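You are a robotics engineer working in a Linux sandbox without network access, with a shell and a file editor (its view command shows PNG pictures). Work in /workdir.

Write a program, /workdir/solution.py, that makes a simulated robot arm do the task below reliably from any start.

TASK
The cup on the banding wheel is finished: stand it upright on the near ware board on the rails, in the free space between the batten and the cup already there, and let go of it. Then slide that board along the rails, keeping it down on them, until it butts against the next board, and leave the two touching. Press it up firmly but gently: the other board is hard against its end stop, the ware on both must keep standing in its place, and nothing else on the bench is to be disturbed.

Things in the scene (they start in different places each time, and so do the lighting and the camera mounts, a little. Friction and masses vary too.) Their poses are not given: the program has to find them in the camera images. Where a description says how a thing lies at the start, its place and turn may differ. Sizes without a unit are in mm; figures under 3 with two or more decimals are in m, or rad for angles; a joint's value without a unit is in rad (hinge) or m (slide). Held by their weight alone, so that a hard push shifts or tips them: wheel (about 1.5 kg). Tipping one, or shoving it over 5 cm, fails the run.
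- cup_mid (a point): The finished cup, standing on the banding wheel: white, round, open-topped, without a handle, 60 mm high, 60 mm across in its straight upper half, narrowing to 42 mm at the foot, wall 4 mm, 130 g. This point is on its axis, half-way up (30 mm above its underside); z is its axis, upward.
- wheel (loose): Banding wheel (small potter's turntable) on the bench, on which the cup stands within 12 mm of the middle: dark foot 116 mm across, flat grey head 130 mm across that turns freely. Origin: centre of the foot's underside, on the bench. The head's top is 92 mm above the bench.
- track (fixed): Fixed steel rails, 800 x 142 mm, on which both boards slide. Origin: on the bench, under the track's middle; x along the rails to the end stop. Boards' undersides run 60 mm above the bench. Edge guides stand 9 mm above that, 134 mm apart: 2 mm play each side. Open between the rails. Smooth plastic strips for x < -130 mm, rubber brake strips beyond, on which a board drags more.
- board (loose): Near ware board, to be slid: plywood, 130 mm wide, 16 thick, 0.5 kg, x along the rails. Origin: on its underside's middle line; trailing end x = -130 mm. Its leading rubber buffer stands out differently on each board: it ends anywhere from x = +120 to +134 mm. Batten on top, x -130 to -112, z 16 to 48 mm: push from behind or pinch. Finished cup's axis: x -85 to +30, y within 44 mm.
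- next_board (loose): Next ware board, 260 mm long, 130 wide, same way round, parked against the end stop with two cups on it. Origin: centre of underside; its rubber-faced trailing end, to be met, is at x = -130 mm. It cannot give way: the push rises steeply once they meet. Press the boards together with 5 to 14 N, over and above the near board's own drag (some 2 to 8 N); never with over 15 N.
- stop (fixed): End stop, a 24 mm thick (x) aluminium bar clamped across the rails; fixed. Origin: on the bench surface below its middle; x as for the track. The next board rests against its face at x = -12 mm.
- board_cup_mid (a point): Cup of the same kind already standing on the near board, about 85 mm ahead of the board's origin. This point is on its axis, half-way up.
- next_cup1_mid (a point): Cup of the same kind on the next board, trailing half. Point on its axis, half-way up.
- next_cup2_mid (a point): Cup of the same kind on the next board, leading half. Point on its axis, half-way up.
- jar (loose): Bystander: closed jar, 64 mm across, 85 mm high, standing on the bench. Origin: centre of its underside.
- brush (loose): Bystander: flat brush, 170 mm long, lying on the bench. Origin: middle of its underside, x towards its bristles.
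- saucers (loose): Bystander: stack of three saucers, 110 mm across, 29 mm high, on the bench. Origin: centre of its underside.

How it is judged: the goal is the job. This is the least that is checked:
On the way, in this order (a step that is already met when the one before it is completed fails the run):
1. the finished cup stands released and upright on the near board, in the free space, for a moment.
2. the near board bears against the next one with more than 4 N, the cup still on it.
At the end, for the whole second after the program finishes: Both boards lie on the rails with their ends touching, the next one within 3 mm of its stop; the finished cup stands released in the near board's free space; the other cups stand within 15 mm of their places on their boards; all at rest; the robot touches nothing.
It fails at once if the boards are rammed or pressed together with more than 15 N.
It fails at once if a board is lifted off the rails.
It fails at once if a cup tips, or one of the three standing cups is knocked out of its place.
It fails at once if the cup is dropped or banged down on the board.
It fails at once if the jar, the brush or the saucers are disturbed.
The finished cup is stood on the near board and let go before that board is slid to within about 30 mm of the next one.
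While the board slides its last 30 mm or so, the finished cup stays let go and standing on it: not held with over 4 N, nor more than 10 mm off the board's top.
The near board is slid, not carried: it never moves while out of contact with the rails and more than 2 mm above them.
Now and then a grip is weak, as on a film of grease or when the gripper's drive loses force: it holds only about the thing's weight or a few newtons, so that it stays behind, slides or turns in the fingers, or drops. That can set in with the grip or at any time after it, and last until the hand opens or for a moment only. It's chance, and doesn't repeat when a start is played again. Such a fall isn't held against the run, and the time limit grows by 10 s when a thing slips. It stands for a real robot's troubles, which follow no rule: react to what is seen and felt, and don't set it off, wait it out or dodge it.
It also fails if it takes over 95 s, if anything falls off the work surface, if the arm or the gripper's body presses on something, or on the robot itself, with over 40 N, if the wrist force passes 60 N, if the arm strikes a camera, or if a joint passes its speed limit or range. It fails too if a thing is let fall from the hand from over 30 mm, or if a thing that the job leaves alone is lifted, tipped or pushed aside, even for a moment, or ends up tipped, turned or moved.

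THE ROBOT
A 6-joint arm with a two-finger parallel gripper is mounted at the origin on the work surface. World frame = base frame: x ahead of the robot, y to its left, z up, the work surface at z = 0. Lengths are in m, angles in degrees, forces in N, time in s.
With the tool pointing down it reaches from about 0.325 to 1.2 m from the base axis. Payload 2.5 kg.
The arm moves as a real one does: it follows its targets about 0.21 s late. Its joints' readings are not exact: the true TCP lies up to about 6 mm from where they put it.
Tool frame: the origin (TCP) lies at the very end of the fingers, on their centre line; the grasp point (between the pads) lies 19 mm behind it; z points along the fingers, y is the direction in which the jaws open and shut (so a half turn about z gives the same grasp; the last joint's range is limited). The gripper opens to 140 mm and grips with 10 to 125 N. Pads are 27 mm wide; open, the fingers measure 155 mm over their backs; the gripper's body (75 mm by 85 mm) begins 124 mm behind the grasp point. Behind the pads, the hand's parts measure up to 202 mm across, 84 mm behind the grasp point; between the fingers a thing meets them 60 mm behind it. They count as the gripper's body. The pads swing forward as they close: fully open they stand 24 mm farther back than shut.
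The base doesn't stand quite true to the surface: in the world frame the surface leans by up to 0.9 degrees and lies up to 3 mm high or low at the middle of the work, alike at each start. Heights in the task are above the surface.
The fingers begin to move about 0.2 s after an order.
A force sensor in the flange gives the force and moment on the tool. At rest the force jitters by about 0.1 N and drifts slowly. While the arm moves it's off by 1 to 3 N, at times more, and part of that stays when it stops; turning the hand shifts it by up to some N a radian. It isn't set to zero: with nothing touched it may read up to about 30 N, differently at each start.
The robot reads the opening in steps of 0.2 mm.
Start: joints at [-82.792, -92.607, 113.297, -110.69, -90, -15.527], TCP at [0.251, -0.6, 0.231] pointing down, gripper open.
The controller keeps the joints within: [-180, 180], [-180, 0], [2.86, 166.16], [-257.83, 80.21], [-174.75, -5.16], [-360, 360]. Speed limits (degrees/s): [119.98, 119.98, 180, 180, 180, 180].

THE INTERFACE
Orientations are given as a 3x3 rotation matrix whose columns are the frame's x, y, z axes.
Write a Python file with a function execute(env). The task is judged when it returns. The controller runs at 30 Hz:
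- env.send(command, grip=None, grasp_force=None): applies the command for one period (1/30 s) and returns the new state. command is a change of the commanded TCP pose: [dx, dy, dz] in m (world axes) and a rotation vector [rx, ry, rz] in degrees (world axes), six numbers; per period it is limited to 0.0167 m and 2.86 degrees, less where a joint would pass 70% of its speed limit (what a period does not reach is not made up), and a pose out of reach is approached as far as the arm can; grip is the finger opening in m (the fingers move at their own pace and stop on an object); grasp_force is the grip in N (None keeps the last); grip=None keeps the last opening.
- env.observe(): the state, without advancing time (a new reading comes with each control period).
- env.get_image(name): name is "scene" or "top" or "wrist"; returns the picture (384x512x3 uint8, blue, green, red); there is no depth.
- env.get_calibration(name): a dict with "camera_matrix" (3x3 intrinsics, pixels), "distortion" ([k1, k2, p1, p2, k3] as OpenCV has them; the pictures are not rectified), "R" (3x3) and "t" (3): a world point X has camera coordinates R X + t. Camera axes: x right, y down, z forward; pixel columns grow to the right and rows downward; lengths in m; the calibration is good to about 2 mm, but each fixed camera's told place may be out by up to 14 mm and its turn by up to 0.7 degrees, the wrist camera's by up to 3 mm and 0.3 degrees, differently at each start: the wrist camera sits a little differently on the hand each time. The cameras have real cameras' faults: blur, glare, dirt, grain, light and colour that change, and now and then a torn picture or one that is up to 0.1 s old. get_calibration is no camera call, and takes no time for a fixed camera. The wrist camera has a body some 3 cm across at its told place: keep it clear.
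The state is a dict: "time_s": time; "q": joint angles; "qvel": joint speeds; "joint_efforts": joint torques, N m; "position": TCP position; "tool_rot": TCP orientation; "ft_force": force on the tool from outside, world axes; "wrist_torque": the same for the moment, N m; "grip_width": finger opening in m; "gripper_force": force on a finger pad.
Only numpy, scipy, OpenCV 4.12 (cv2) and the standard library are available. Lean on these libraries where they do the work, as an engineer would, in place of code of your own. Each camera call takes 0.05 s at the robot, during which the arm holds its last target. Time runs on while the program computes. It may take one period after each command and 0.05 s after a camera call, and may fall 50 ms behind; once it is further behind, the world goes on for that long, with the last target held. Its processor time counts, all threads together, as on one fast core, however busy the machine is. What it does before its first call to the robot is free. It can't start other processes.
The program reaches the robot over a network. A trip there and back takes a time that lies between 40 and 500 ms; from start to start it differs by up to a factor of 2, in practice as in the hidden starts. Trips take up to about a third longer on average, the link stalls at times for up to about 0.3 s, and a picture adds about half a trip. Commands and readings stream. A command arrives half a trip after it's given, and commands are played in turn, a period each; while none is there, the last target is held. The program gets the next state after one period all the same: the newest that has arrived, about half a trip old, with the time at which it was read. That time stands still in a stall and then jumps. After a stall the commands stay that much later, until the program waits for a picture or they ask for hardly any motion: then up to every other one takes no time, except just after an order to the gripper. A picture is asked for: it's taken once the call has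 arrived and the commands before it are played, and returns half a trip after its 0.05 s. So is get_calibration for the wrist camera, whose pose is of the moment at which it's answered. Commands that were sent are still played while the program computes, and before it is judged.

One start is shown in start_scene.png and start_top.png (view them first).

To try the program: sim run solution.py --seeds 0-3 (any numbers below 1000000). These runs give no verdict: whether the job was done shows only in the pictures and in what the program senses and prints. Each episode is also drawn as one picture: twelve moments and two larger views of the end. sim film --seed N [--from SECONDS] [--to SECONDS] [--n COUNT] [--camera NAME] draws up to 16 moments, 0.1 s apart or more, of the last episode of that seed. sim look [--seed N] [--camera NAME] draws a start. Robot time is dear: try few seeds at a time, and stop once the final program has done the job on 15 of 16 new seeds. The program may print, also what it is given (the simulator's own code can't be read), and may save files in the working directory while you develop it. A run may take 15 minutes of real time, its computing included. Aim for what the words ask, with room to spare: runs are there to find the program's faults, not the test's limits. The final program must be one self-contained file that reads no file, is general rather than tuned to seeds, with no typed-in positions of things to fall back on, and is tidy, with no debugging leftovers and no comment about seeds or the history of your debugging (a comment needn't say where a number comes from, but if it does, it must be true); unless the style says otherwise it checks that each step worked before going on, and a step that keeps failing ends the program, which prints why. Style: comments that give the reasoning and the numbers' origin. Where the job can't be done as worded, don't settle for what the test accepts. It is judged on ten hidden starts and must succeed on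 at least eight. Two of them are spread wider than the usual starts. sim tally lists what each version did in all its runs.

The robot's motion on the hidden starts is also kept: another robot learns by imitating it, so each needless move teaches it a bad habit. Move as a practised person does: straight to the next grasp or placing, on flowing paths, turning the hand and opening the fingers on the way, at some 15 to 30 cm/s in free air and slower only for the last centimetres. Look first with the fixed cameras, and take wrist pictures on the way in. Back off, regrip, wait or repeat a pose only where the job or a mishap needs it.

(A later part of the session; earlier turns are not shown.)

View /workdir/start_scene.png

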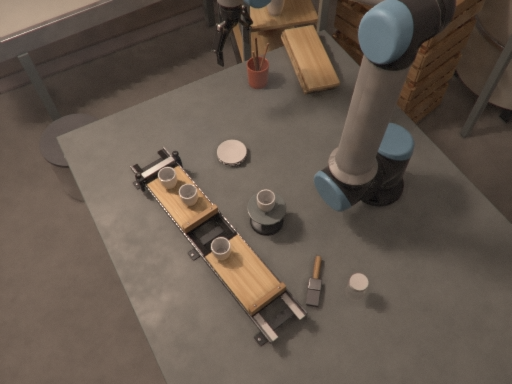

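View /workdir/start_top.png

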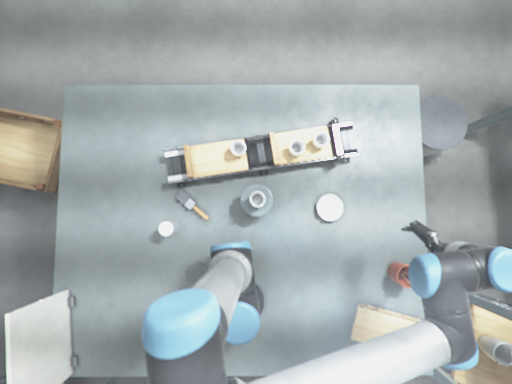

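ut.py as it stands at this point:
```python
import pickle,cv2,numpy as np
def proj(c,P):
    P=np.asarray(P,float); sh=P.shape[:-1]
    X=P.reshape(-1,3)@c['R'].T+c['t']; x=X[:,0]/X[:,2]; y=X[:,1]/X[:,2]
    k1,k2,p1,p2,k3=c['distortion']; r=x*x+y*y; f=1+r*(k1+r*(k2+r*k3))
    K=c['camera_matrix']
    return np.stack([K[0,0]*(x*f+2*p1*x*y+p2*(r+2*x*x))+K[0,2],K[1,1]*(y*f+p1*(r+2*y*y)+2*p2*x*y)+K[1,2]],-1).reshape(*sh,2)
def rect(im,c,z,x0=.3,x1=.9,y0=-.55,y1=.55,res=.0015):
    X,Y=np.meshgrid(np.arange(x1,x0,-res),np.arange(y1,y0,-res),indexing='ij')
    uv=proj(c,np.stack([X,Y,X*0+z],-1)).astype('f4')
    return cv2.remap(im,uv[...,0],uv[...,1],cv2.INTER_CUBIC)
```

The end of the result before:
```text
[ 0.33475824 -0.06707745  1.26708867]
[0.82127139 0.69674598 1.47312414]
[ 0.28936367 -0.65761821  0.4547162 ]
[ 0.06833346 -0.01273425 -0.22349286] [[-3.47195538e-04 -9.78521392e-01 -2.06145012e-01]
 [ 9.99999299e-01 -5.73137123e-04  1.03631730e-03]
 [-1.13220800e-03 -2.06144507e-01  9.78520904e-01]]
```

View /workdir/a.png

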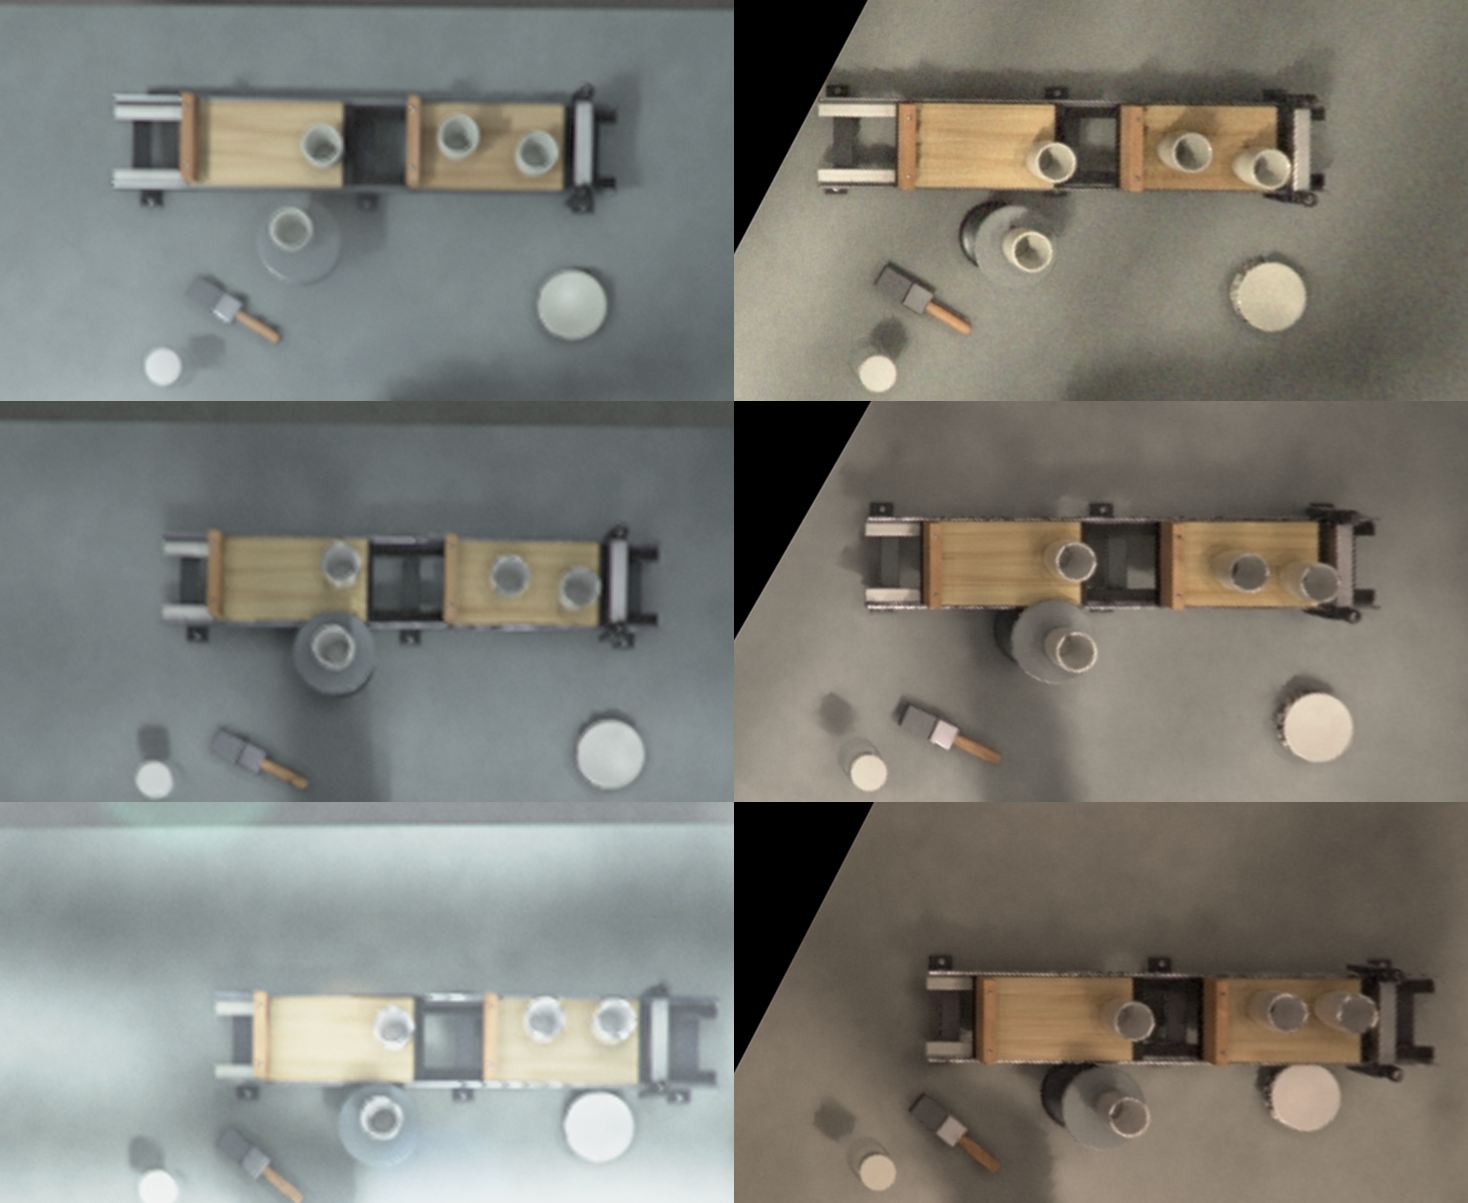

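```bash
cd /workdir; cat > coarse.py <<'E'
import numpy as np, cv2
from ut import proj
RES=0.004
def plane(im,c,z,o,yaw,xs,ys):
    X,Y=np.meshgrid(xs,ys)
    cs,sn=np.cos(yaw),np.sin(yaw)
    P=np.stack([o[0]+cs*X-sn*Y,o[1]+sn*X+cs*Y,np.full_like(X,z)],-1)
    uv=proj(c,P).astype('f4')
    return cv2.remap(im,uv[...,0],uv[...,1],cv2.INTER_LINEAR,borderMode=cv2.BORDER_REPLICATE)
XS=np.arange(.25,1.0,RES);YS=np.arange(-.65,.65,RES)
def find_boards(im,c):
    v=cv2.GaussianBlur(plane(im,c,.08,(0,0),0,XS,YS).astype('f4'),(0,0),1)+8
    w=np.log(v[...,2]/v[...,0]); w-=np.median(w)
    w=np.clip(w/np.percentile(w,97),0,1)
    n=int(np.hypot(*w.shape)/2); best=(-9,)
    ws=cv2.resize(w,None,fx=.5,fy=.5,interpolation=cv2.INTER_AREA)
    def tr(a,w,res):
        n=int(1.4/res)
        M=cv2.getRotationMatrix2D((w.shape[1]/2,w.shape[0]/2),a,1); M[:,2]+=np.array([n/2-w.shape[1]/2,n/2-w.shape[0]/2])
        r=cv2.warpAffine(w,M,(n,n))
        k=lambda l:int(l/res/2)*2+1
        i=cv2.blur(r,(k(.25),k(.13))); o=cv2.blur(r,(k(.29),k(.18)))
        s=2*i-1.6*o
        far=np.roll(cv2.dilate(s,np.ones((1,k(.2)))),-int(.38/res),1)
        t=np.minimum(s,far)*2+s+far
        y,x=np.unravel_index(t.argmax(),t.shape)
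        lo=x+int(.28/res); x2=lo+s[y,lo:lo+k(.2)].argmax()
        Mi=cv2.invertAffineTransform(M)
        return t[y,x]/4,a,[Mi@[x,y,1],Mi@[x2,y,1]],[r[y-k(.04):y+k(.04),u-k(.09):u+k(.09)].mean() for u in (x,x2)]
    a=max((tr(a,ws,2*RES) for a in range(0,180,5)),key=lambda t:t[0])[1]
    s,a,p,fill=max((tr(a+d,w,RES) for d in range(-3,4)),key=lambda t:t[0])
    p=np.array(p)*RES+[XS[0],YS[0]]; a=np.radians(a)
    if fill[1]>fill[0]: p=p[::-1]; a-=np.pi
    return s,a,p,fill
def ring(im,c,z):
    g=np.log(plane(cv2.cvtColor(im,cv2.COLOR_BGR2GRAY),c,z,(0,0),0,np.arange(.25,1,.003),np.arange(-.65,.65,.003)).astype('f4')+10)
    g=cv2.GaussianBlur(g,(0,0),.7)
    sh=lambda r,a:cv2.warpAffine(g,np.array([[1,0,-r/.003*np.cos(a)],[0,1,-r/.003*np.sin(a)]]),g.shape[::-1],borderMode=cv2.BORDER_REPLICATE)
    o=[];i=[]
    for a in np.arange(16)*np.pi/8:
        m=sh(.027,a); o.append(m-sh(.037,a)); i.append(m-sh(.017,a))
    o=np.clip(o,-.25,.25);i=np.clip(i,-.25,.25)
    return np.minimum(o.mean(0)-.5*o.std(0),i.mean(0)-.5*i.std(0))
if __name__=='__main__':
    import pickle,time
    R=[]
    for k in range(16):
        d=pickle.load(open(f'd/s{k}.pk','rb'))
        for n in ('top','scene'):
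            t=time.process_time();s,a,p,f=find_boards(d[n],d[n+'_c']);t1=time.process_time()
            r=ring(d[n],d[n+'_c'],.152);t2=time.process_time()
            X,Y=np.meshgrid(np.arange(.25,1,.003),np.arange(-.65,.65,.003))
            r[abs(-(X-p[0,0])*np.sin(a)+(Y-p[0,1])*np.cos(a))<.09]=-1
            o=[]
            for j in range(2):
                m=r.argmax();o.append((X.flat[m],Y.flat[m],r.flat[m]));r[np.hypot(X-o[-1][0],Y-o[-1][1])<.05]=-1
            print(k,n[:3],'%.2f %.0f'%(s,np.degrees(a)),p.round(3).ravel(),np.round(f,2),np.round(o,3).ravel(),'%.2f %.2f'%(t1-t,t2-t1))
E
python3 coarse.py
```

```text
0 top 0.71 -91 [ 0.703  0.173  0.697 -0.183] [0.71 0.91] [0.553 0.112 0.15  0.502 0.115 0.005] 0.11 0.38
0 sce 0.72 -91 [ 0.679  0.169  0.673 -0.179] [0.77 0.96] [0.526 0.112 0.159 0.556 0.154 0.014] 0.06 0.13
1 top 0.70 -82 [ 0.622  0.272  0.674 -0.1  ] [0.69 0.77] [ 0.496 -0.071  0.208  0.406  0.265  0.009] 0.11 0.18
1 sce 0.71 -82 [ 0.645  0.255  0.696 -0.109] [0.69 0.91] [ 0.52  -0.077  0.175  0.898 -0.227  0.005] 0.10 0.14
2 top 0.69 -91 [ 0.595  0.155  0.588 -0.221] [0.66 0.82] [0.46  0.058 0.154 0.412 0.16  0.011] 0.16 0.17
2 sce 0.60 -90 [ 0.576  0.202  0.576 -0.19 ] [0.69 0.94] [0.448 0.082 0.082 0.454 0.133 0.016] 0.16 0.18
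3 top 0.69 -85 [ 0.55   0.2    0.583 -0.174] [0.7  0.89] [ 0.421 -0.134  0.179  0.958 -0.212  0.004] 0.16 0.19
3 sce 0.58 -86 [ 0.561  0.206  0.585 -0.125] [0.78 0.93] [ 0.43  -0.122  0.092  0.454  0.193  0.019] 0.11 0.11
4 top 0.72 -91 [ 0.65   0.13   0.644 -0.238] [0.74 0.88] [0.526 0.046 0.187 0.328 0.151 0.011] 0.09 0.11
4 sce 0.74 -90 [ 0.648  0.126  0.648 -0.242] [0.81 0.95] [0.529 0.043 0.1   0.745 0.007 0.018] 0.09 0.11
5 top 0.72 -89 [ 0.608  0.214  0.615 -0.154] [0.68 0.84] [ 0.424 -0.083  0.217  0.514 -0.335  0.021] 0.09 0.11
5 sce 0.65 -88 [ 0.609  0.206  0.622 -0.158] [0.63 0.94] [ 0.424 -0.095  0.121  0.421 -0.038  0.016] 0.10 0.14
/workdir/coarse.py:29: RuntimeWarning: Mean of empty slice.
  return t[y,x]/4,a,[Mi@[x,y,1],Mi@[x2,y,1]],[r[y-k(.04):y+k(.04),u-k(.09):u+k(.09)].mean() for u in (x,x2)]
numpy/_core/_methods.py:144: RuntimeWarning: invalid value encountered in divide
  ret = ret.dtype.type(ret / rcount)
Traceback (most recent call last):
  File "/workdir/coarse.py", line 50, in <module>
    t=time.process_time();s,a,p,f=find_boards(d[n],d[n+'_c']);t1=time.process_time()
                                  ~~~~~~~~~~~^^^^^^^^^^^^^^^^
  File "/workdir/coarse.py", line 30, in find_boards
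    a=max((tr(a,ws,2*RES) for a in range(0,180,5)),key=lambda t:t[0])[1]
      ~~~^^^^^^^^^^^^^^^^^^^^^^^^^^^^^^^^^^^^^^^^^^^^^^^^^^^^^^^^^^^^
  File "/workdir/coarse.py", line 30, in <genexpr>
    a=max((tr(a,ws,2*RES) for a in range(0,180,5)),key=lambda t:t[0])[1]
           ~~^^^^^^^^^^^^
  File "/workdir/coarse.py", line 27, in tr
    lo=x+int(.28/res); x2=lo+s[y,lo:lo+k(.2)].argmax()
                             ~~~~~~~~~~~~~~~~~~~~~~~^^
ValueError: attempt to get argmax of an empty sequence
```

```bash
cd /workdir; sed -i 's/        t=np.minimum(s,far)\*2+s+far/        t=np.minimum(s,far)*2+s+far; t[:,-int(.3\/res):]=-9/' coarse.py; python3 -W ignore coarse.py | tail -20
```

```text
6 top 0.71 -87 [ 0.634  0.195  0.655 -0.205] [0.66 0.82] [ 0.43  -0.113  0.202  0.955  0.37   0.015] 0.11 0.14
6 sce 0.72 -87 [ 0.654  0.196  0.674 -0.196] [0.76 0.89] [ 0.448 -0.11   0.148  0.757  0.073  0.015] 0.10 0.13
7 top 0.72 -88 [ 0.614  0.162  0.628 -0.222] [0.77 0.94] [ 0.442 -0.047  0.195  0.439  0.004  0.005] 0.11 0.11
7 sce 0.75 -89 [ 0.605  0.166  0.612 -0.214] [0.78 0.94] [ 0.43  -0.035  0.132  0.463  0.013  0.014] 0.09 0.10
8 top 0.65 -84 [ 0.61   0.133  0.651 -0.257] [0.58 0.81] [ 0.412 -0.125  0.222  0.826 -0.209  0.004] 0.09 0.11
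8 sce 0.69 -84 [ 0.623  0.126  0.663 -0.256] [0.67 0.97] [ 0.367  0.337  0.008  0.358 -0.065  0.005] 0.12 0.15
9 top 0.64 96 [ 0.699 -0.179  0.658  0.214] [0.69 0.69] [ 0.49   0.058  0.183  0.571 -0.014  0.02 ] 0.10 0.15
9 sce 0.70 -84 [ 0.641  0.221  0.682 -0.165] [0.73 0.93] [0.472 0.07  0.148 0.508 0.106 0.03 ] 0.10 0.15
10 top 0.71 -90 [ 0.6   0.19  0.6  -0.17] [0.68 0.85] [ 0.427 -0.164  0.087  0.499 -0.008  0.013] 0.10 0.13
10 sce 0.71 -90 [ 0.608  0.202  0.608 -0.154] [0.73 0.96] [ 0.43  -0.146  0.02   0.484  0.277  0.01 ] 0.10 0.15
11 top 0.73 -91 [ 0.557  0.059  0.551 -0.301] [0.75 0.9 ] [ 0.424 -0.023  0.158  0.451 -0.464  0.016] 0.11 0.10
11 sce 0.71 -90 [ 0.564  0.046  0.564 -0.306] [0.71 0.98] [ 0.43  -0.035  0.069  0.931 -0.401  0.008] 0.09 0.11
12 top 0.71 -90 [ 0.62   0.166  0.62  -0.222] [0.8  0.92] [ 0.436  0.001  0.173  0.517 -0.038  0.011] 0.09 0.11
12 sce 0.71 -89 [ 0.625  0.154  0.632 -0.234] [0.73 0.98] [ 0.445 -0.011  0.115  0.334  0.346  0.004] 0.10 0.14
13 top 0.71 -89 [ 0.651  0.286  0.658 -0.109] [0.75 0.77] [ 0.52  -0.134  0.171  0.955 -0.329  0.011] 0.10 0.14
13 sce 0.70 -89 [ 0.635  0.266  0.642 -0.118] [0.77 0.86] [ 0.502 -0.14   0.098  0.538 -0.104  0.018] 0.10 0.14
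14 top 0.69 -83 [ 0.606  0.149  0.65  -0.209] [0.67 0.8 ] [ 0.424 -0.098  0.198  0.43   0.208  0.008] 0.09 0.14
14 sce 0.69 -83 [ 0.61   0.149  0.652 -0.196] [0.74 0.87] [ 0.43  -0.089  0.196  0.532 -0.023  0.017] 0.13 0.11
15 top 0.72 -90 [ 0.668  0.206  0.668 -0.158] [0.71 0.91] [ 0.499 -0.083  0.173  0.556 -0.338  0.031] 0.17 0.18
15 sce 0.75 -91 [ 0.668  0.201  0.661 -0.155] [0.8  0.94] [ 0.49  -0.077  0.195  0.757  0.049  0.025] 0.16 0.17
```

```bash
cd /workdir; cat > ex1.py <<'E'
import sys; sys.path.insert(0,'/workdir')
import numpy as np, cv2, pickle, time, os
from scipy.spatial.transform import Rotation as Ro
import coarse
def down(y): return np.array([[np.cos(y),np.sin(y),0],[np.sin(y),-np.cos(y),0],[0,0,-1]])
def execute(env):
    s=env.observe(); out={'views':[],'log':[]}
    out['wc']=env.get_calibration('wrist'); out['s']=s
    for n in ('top','scene'): out[n]=env.get_image(n); out[n+'_c']=env.get_calibration(n)
    _,a,p,f=coarse.find_boards(out['scene'],out['scene_c'])
    r=coarse.ring(out['top'],out['top_c'],.152)
    X,Y=np.meshgrid(np.arange(.25,1,.003),np.arange(-.65,.65,.003))
    r[abs(-(X-p[0,0])*np.sin(a)+(Y-p[0,1])*np.cos(a))<.09]=-1
    m=r.argmax();cup=np.array([X.flat[m],Y.flat[m]])
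    out['coarse']=(a,p,cup)
    st={'p':s['position'].copy(),'R':s['tool_rot'].copy()}
    def go(p1,y,T):
        p0=st['p'].copy(); rv=Ro.from_matrix(down(y)@st['R'].T).as_rotvec(degrees=True); n=int(T*30);u0=0
        for i in range(1,n+16):
            u=min(i/n,1);u=u*u*(3-2*u)
            s=env.send([*((p1-p0)*(u-u0)),*(rv*(u-u0))],grip=.1);u0=u
            out['log'].append((p0+(p1-p0)*u,s))
        st['p']=p1;st['R']=down(y)
        im=env.get_image('wrist');c=env.get_calibration('wrist');out['views'].append((im,c,env.observe()))
    ey=np.array([-np.sin(a),np.cos(a)]);ex=np.array([np.cos(a),np.sin(a)])
    go(np.r_[cup+ey*.04,.31],a+np.pi/2,2.5)
    go(np.r_[cup,.22],a+np.pi/2,1)
    go(np.r_[p[0]-.03*ex,.19],a+np.pi/2,1.5)
    go(np.r_[p[0]-.03*ex,.19],a,1.7)
    pickle.dump(out,open('/workdir/d/e_%d.pk'%os.getpid(),'wb'))
E
for i in 0 1 9 13; do sim run ex1.py --seeds $i; mv d/e_*.pk d/x$i.pk; done
python3 -c "
from ut import *
r=[]
for i in (0,1,9,13):
    d=pickle.load(open(f'd/x{i}.pk','rb'))
    r.append(np.hstack([v[0] for v in d['views']]))
cv2.imwrite('a.png',np.vstack(r))
"
```

View /workdir/a.png

```text
seed 0: ran (11.98 s, 0.25 s of it while the program computed)
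  peaks (forces smoothed over 0.04 s; joint_speed as a share of its limit): {'wrist_N': 1.07, 'joint_speed': 0.46}
seed 0 drawn, picture: /workdir/pics/film_19_0.png
1 run
seed 1: ran (11.95 s, 0.1 s of it while the program computed)
  peaks (forces smoothed over 0.04 s; joint_speed as a share of its limit): {'wrist_N': 1.23, 'joint_speed': 0.42}
seed 1 drawn, picture: /workdir/pics/film_20_1.png
1 run
seed 9: ran (12.35 s, 0.14 s of it while the program computed)
  peaks (forces smoothed over 0.04 s; joint_speed as a share of its limit): {'wrist_N': 1.13, 'joint_speed': 0.43}
seed 9 drawn, picture: /workdir/pics/film_21_9.png
1 run
seed 13: ran (12.13 s, 0.46 s of it while the program computed)
  peaks (forces smoothed over 0.04 s; joint_speed as a share of its limit): {'wrist_N': 2.81, 'joint_speed': 0.43}
seed 13 drawn, picture: /workdir/pics/film_22_13.png
1 run
```

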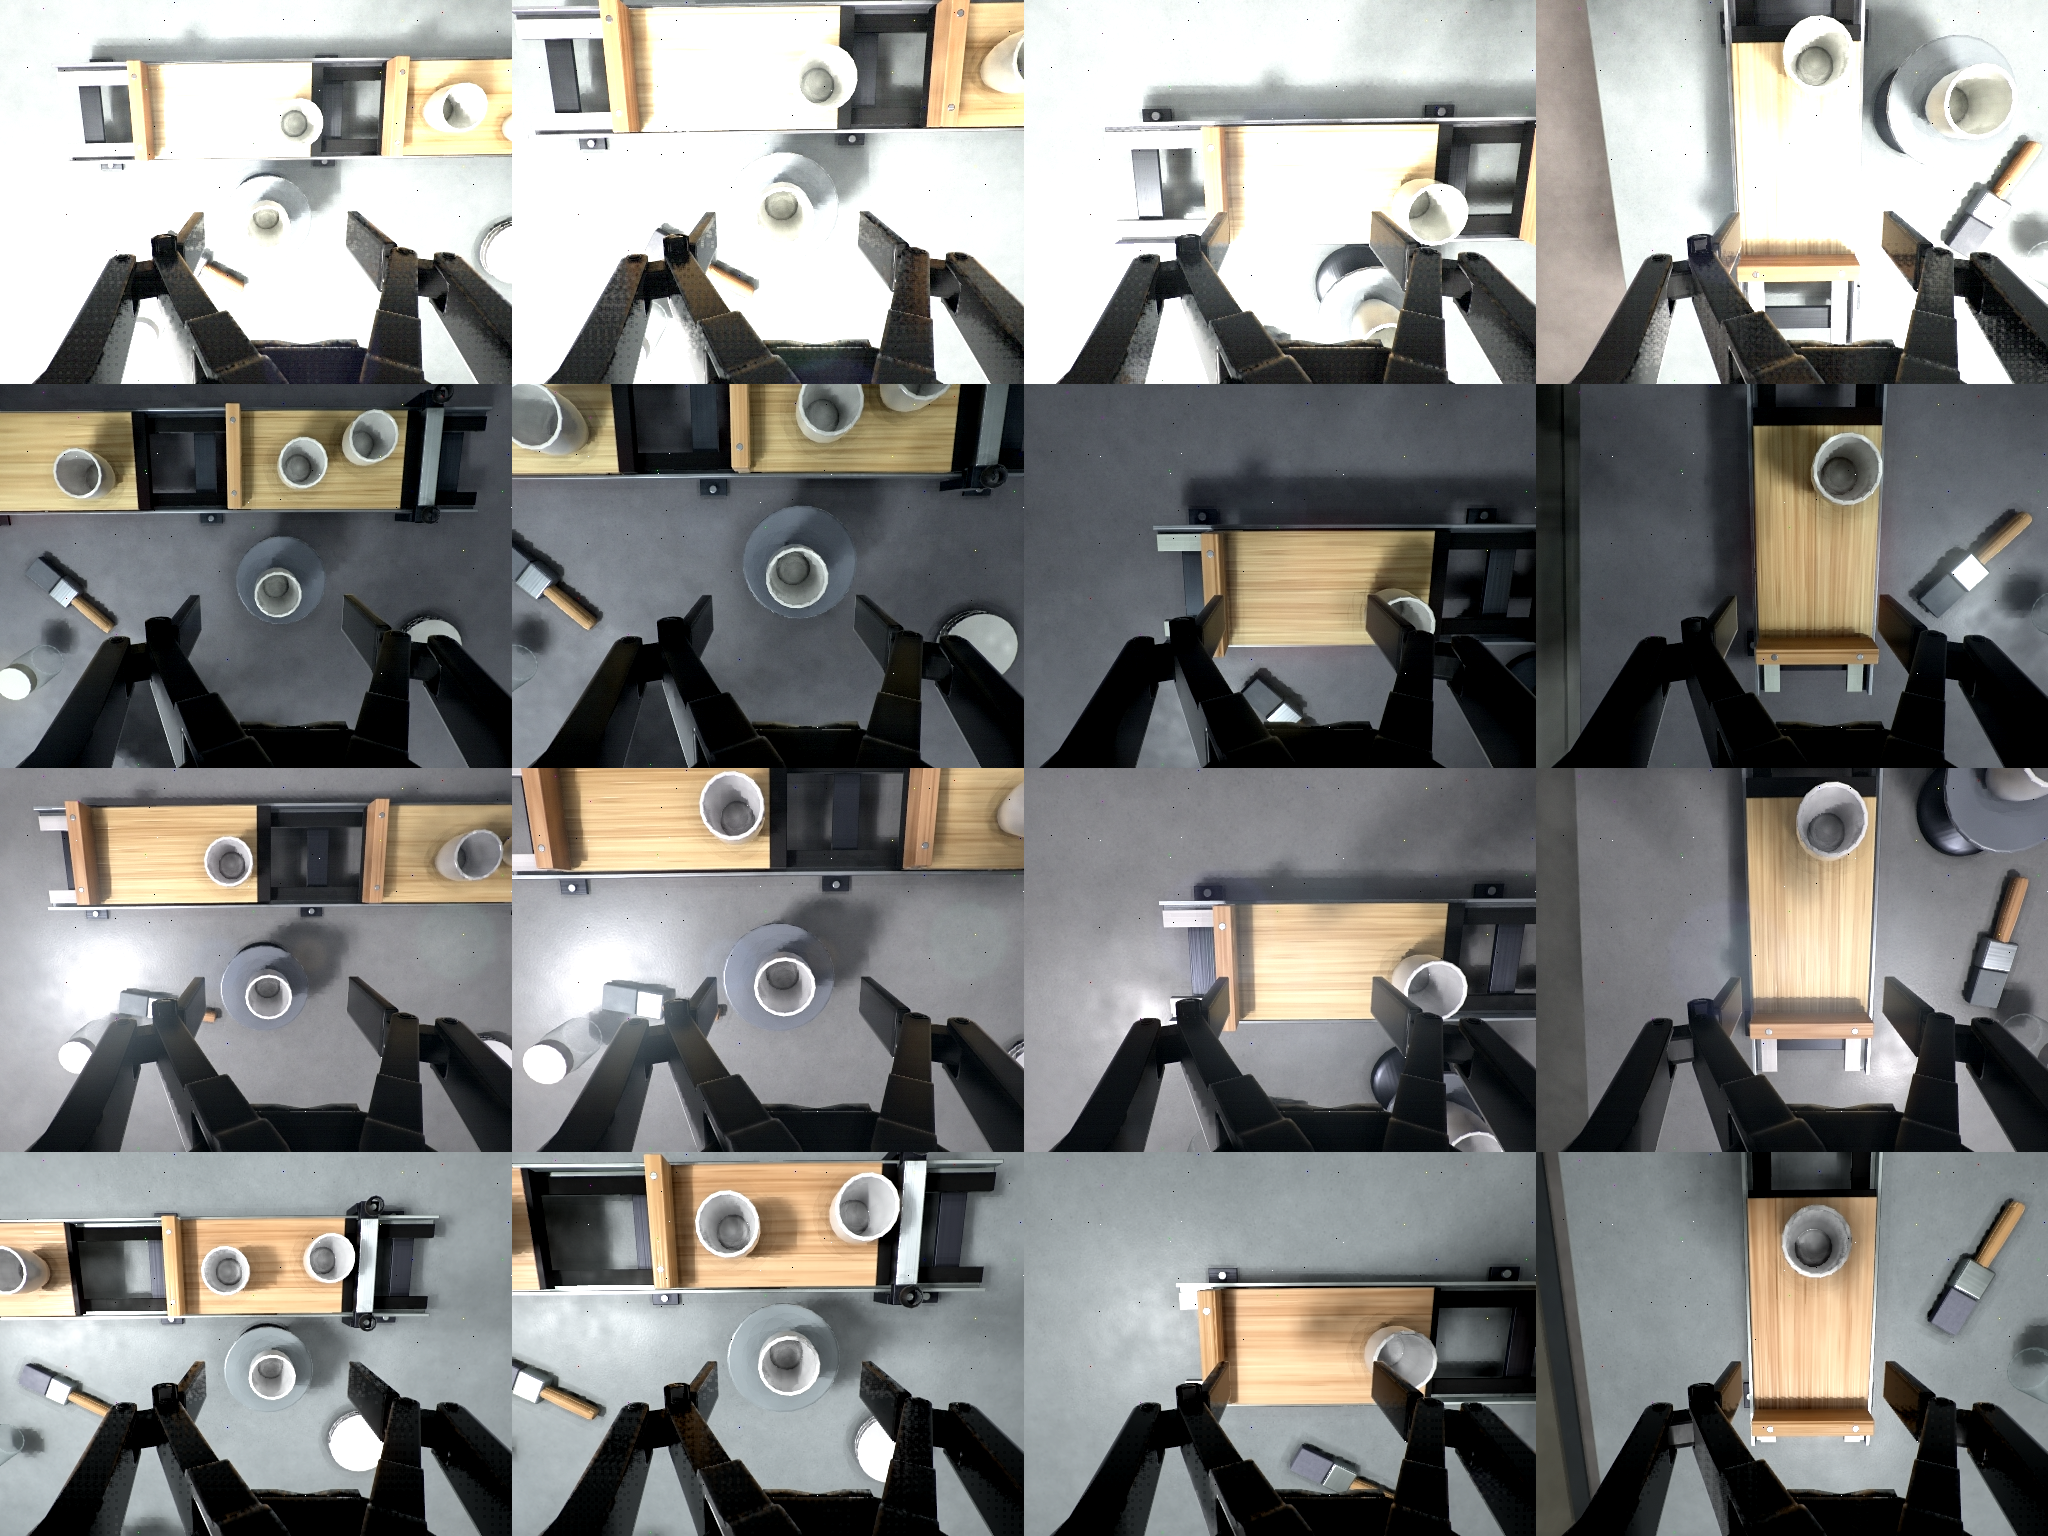

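```bash
cd /workdir; python3 -c "
from ut import *
import coarse
r=[]
for i in (0,1,9,13):
    d=pickle.load(open(f'd/x{i}.pk','rb'));a,p,cup=d['coarse']
    g=np.arange(-.08,.08,.0005)
    im,c,s=d['views'][0]
    t=[coarse.plane(v[0],v[1],.152,cup,a,g,-g) for v in d['views'][:2]]
    t.append(coarse.plane(im,c,.076,p[0],a,np.arange(-.2,.45,.0005),-g))
    r.append(np.hstack(t))
    print(s['tool_rot'].T@(-c['R'].T@c['t']-s['position']), [ (s['position']-x).round(4) for x,s in d['log'][89:90]])
cv2.imwrite('a.png',np.vstack(r))
for k in range(0,120,4): x,s=d['log'][k]; print(round(s['time_s'],3),x.round(4),s['position'].round(4),s['ft_force'].round(2),s['grip_width'])
"
```

View /workdir/a.png

```text
[ 0.06835042 -0.01273489 -0.22349453] [array([-0.0002, -0.0005, -0.0001])]
[ 0.06834368 -0.01273221 -0.22349198] [array([-0.0003, -0.0005, -0.0001])]
[ 0.06833681 -0.01273509 -0.22349868] [array([-0.0004, -0.0009, -0.0001])]
[ 0.06833889 -0.01274433 -0.22349702] [array([-0.0002, -0.0004, -0.    ])]
0.933 [ 0.2514 -0.5993  0.2313] [ 0.2512 -0.5995  0.2312] [-3.76 27.83  7.88] 0.14012
1.067 [ 0.2551 -0.5936  0.2322] [ 0.2512 -0.5995  0.2312] [-3.5  27.42  7.54] 0.14012
1.192 [ 0.2634 -0.581   0.2343] [ 0.2518 -0.5985  0.2314] [-3.2  27.78  7.67] 0.139128
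1.333 [ 0.2756 -0.5623  0.2375] [ 0.2556 -0.5928  0.2323] [-3.08 27.65  7.42] 0.10515200000000001
1.467 [ 0.2912 -0.5385  0.2415] [ 0.2631 -0.5815  0.2342] [-2.92 27.75  7.13] 0.099944
1.6 [ 0.3097 -0.5103  0.2463] [ 0.2736 -0.5657  0.237 ] [-2.46 28.24  8.26] 0.099944
1.733 [ 0.3305 -0.4786  0.2516] [ 0.2879 -0.5442  0.2407] [-2.55 26.6   8.51] 0.099944
1.867 [ 0.353  -0.4443  0.2574] [ 0.3055 -0.5179  0.2452] [-3.75 26.87  8.31] 0.099944
2.0 [ 0.3767 -0.4082  0.2635] [ 0.3256 -0.4876  0.2504] [-2.69 25.51  7.26] 0.099944
2.133 [ 0.401  -0.3711  0.2698] [ 0.3477 -0.4544  0.256 ] [-1.92 26.73  8.16] 0.099944
2.258 [ 0.4254 -0.3339  0.2761] [ 0.3695 -0.4214  0.2616] [-1.82 24.92  7.87] 0.099944
2.4 [ 0.4494 -0.2974  0.2823] [ 0.3951 -0.3827  0.2681] [-4.15 26.13  7.84] 0.099944
2.517 [ 0.4722 -0.2625  0.2882] [ 0.4163 -0.3504  0.2735] [-3.53 25.87  8.09] 0.099944
2.667 [ 0.4935 -0.2301  0.2936] [ 0.4419 -0.3112  0.2801] [-2.82 25.68  7.12] 0.099944
2.792 [ 0.5126 -0.201   0.2986] [ 0.4624 -0.2798  0.2854] [-2.28 26.85  8.35] 0.099944
2.933 [ 0.529  -0.176   0.3028] [ 0.485  -0.2451  0.2913] [-1.75 25.38  7.98] 0.099944
3.067 [ 0.5421 -0.156   0.3062] [ 0.5047 -0.2149  0.2963] [-1.36 24.88  7.27] 0.099944
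3.192 [ 0.5514 -0.1418  0.3086] [ 0.5208 -0.1899  0.3006] [-1.86 25.56  7.88] 0.099944
3.325 [ 0.5564 -0.1343  0.3098] [ 0.5352 -0.1675  0.3044] [-1.78 26.34  7.63] 0.099944
3.467 [ 0.557  -0.1333  0.31  ] [ 0.5466 -0.1497  0.3074] [-1.79 26.49  8.49] 0.099944
3.6 [ 0.557  -0.1333  0.31  ] [ 0.5532 -0.1394  0.309 ] [-0.53 25.66  7.78] 0.099944
3.733 [ 0.557  -0.1333  0.31  ] [ 0.5559 -0.1351  0.3097] [-1.94 25.67  8.25] 0.099944
3.867 [ 0.557  -0.1333  0.31  ] [ 0.5567 -0.1338  0.3099] [-2.11 25.17  7.1 ] 0.099944
4.292 [ 0.5559 -0.1333  0.3075] [ 0.557  -0.1333  0.31  ] [-1.79 25.47  7.65] 0.099944
4.4 [ 0.5515 -0.1334  0.2976] [ 0.557  -0.1333  0.3099] [-1.31 25.14  8.03] 0.099944
4.558 [ 0.5448 -0.1335  0.2826] [ 0.5557 -0.1334  0.3071] [-1.17 25.4   9.41] 0.099944
4.692 [ 0.537  -0.1337  0.265 ] [ 0.5522 -0.1335  0.299 ] [-1.32 25.07  9.05] 0.099944
4.825 [ 0.5292 -0.1338  0.2474] [ 0.5464 -0.1336  0.286 ] [-0.79 25.01  9.04] 0.099944
4.942 [ 0.5225 -0.1339  0.2324] [ 0.5402 -0.1338  0.2719] [-1.93 24.99  7.95] 0.099944
5.092 [ 0.5181 -0.134   0.2225] [ 0.5317 -0.1339  0.2528] [-0.93 24.21  8.42] 0.099944
```

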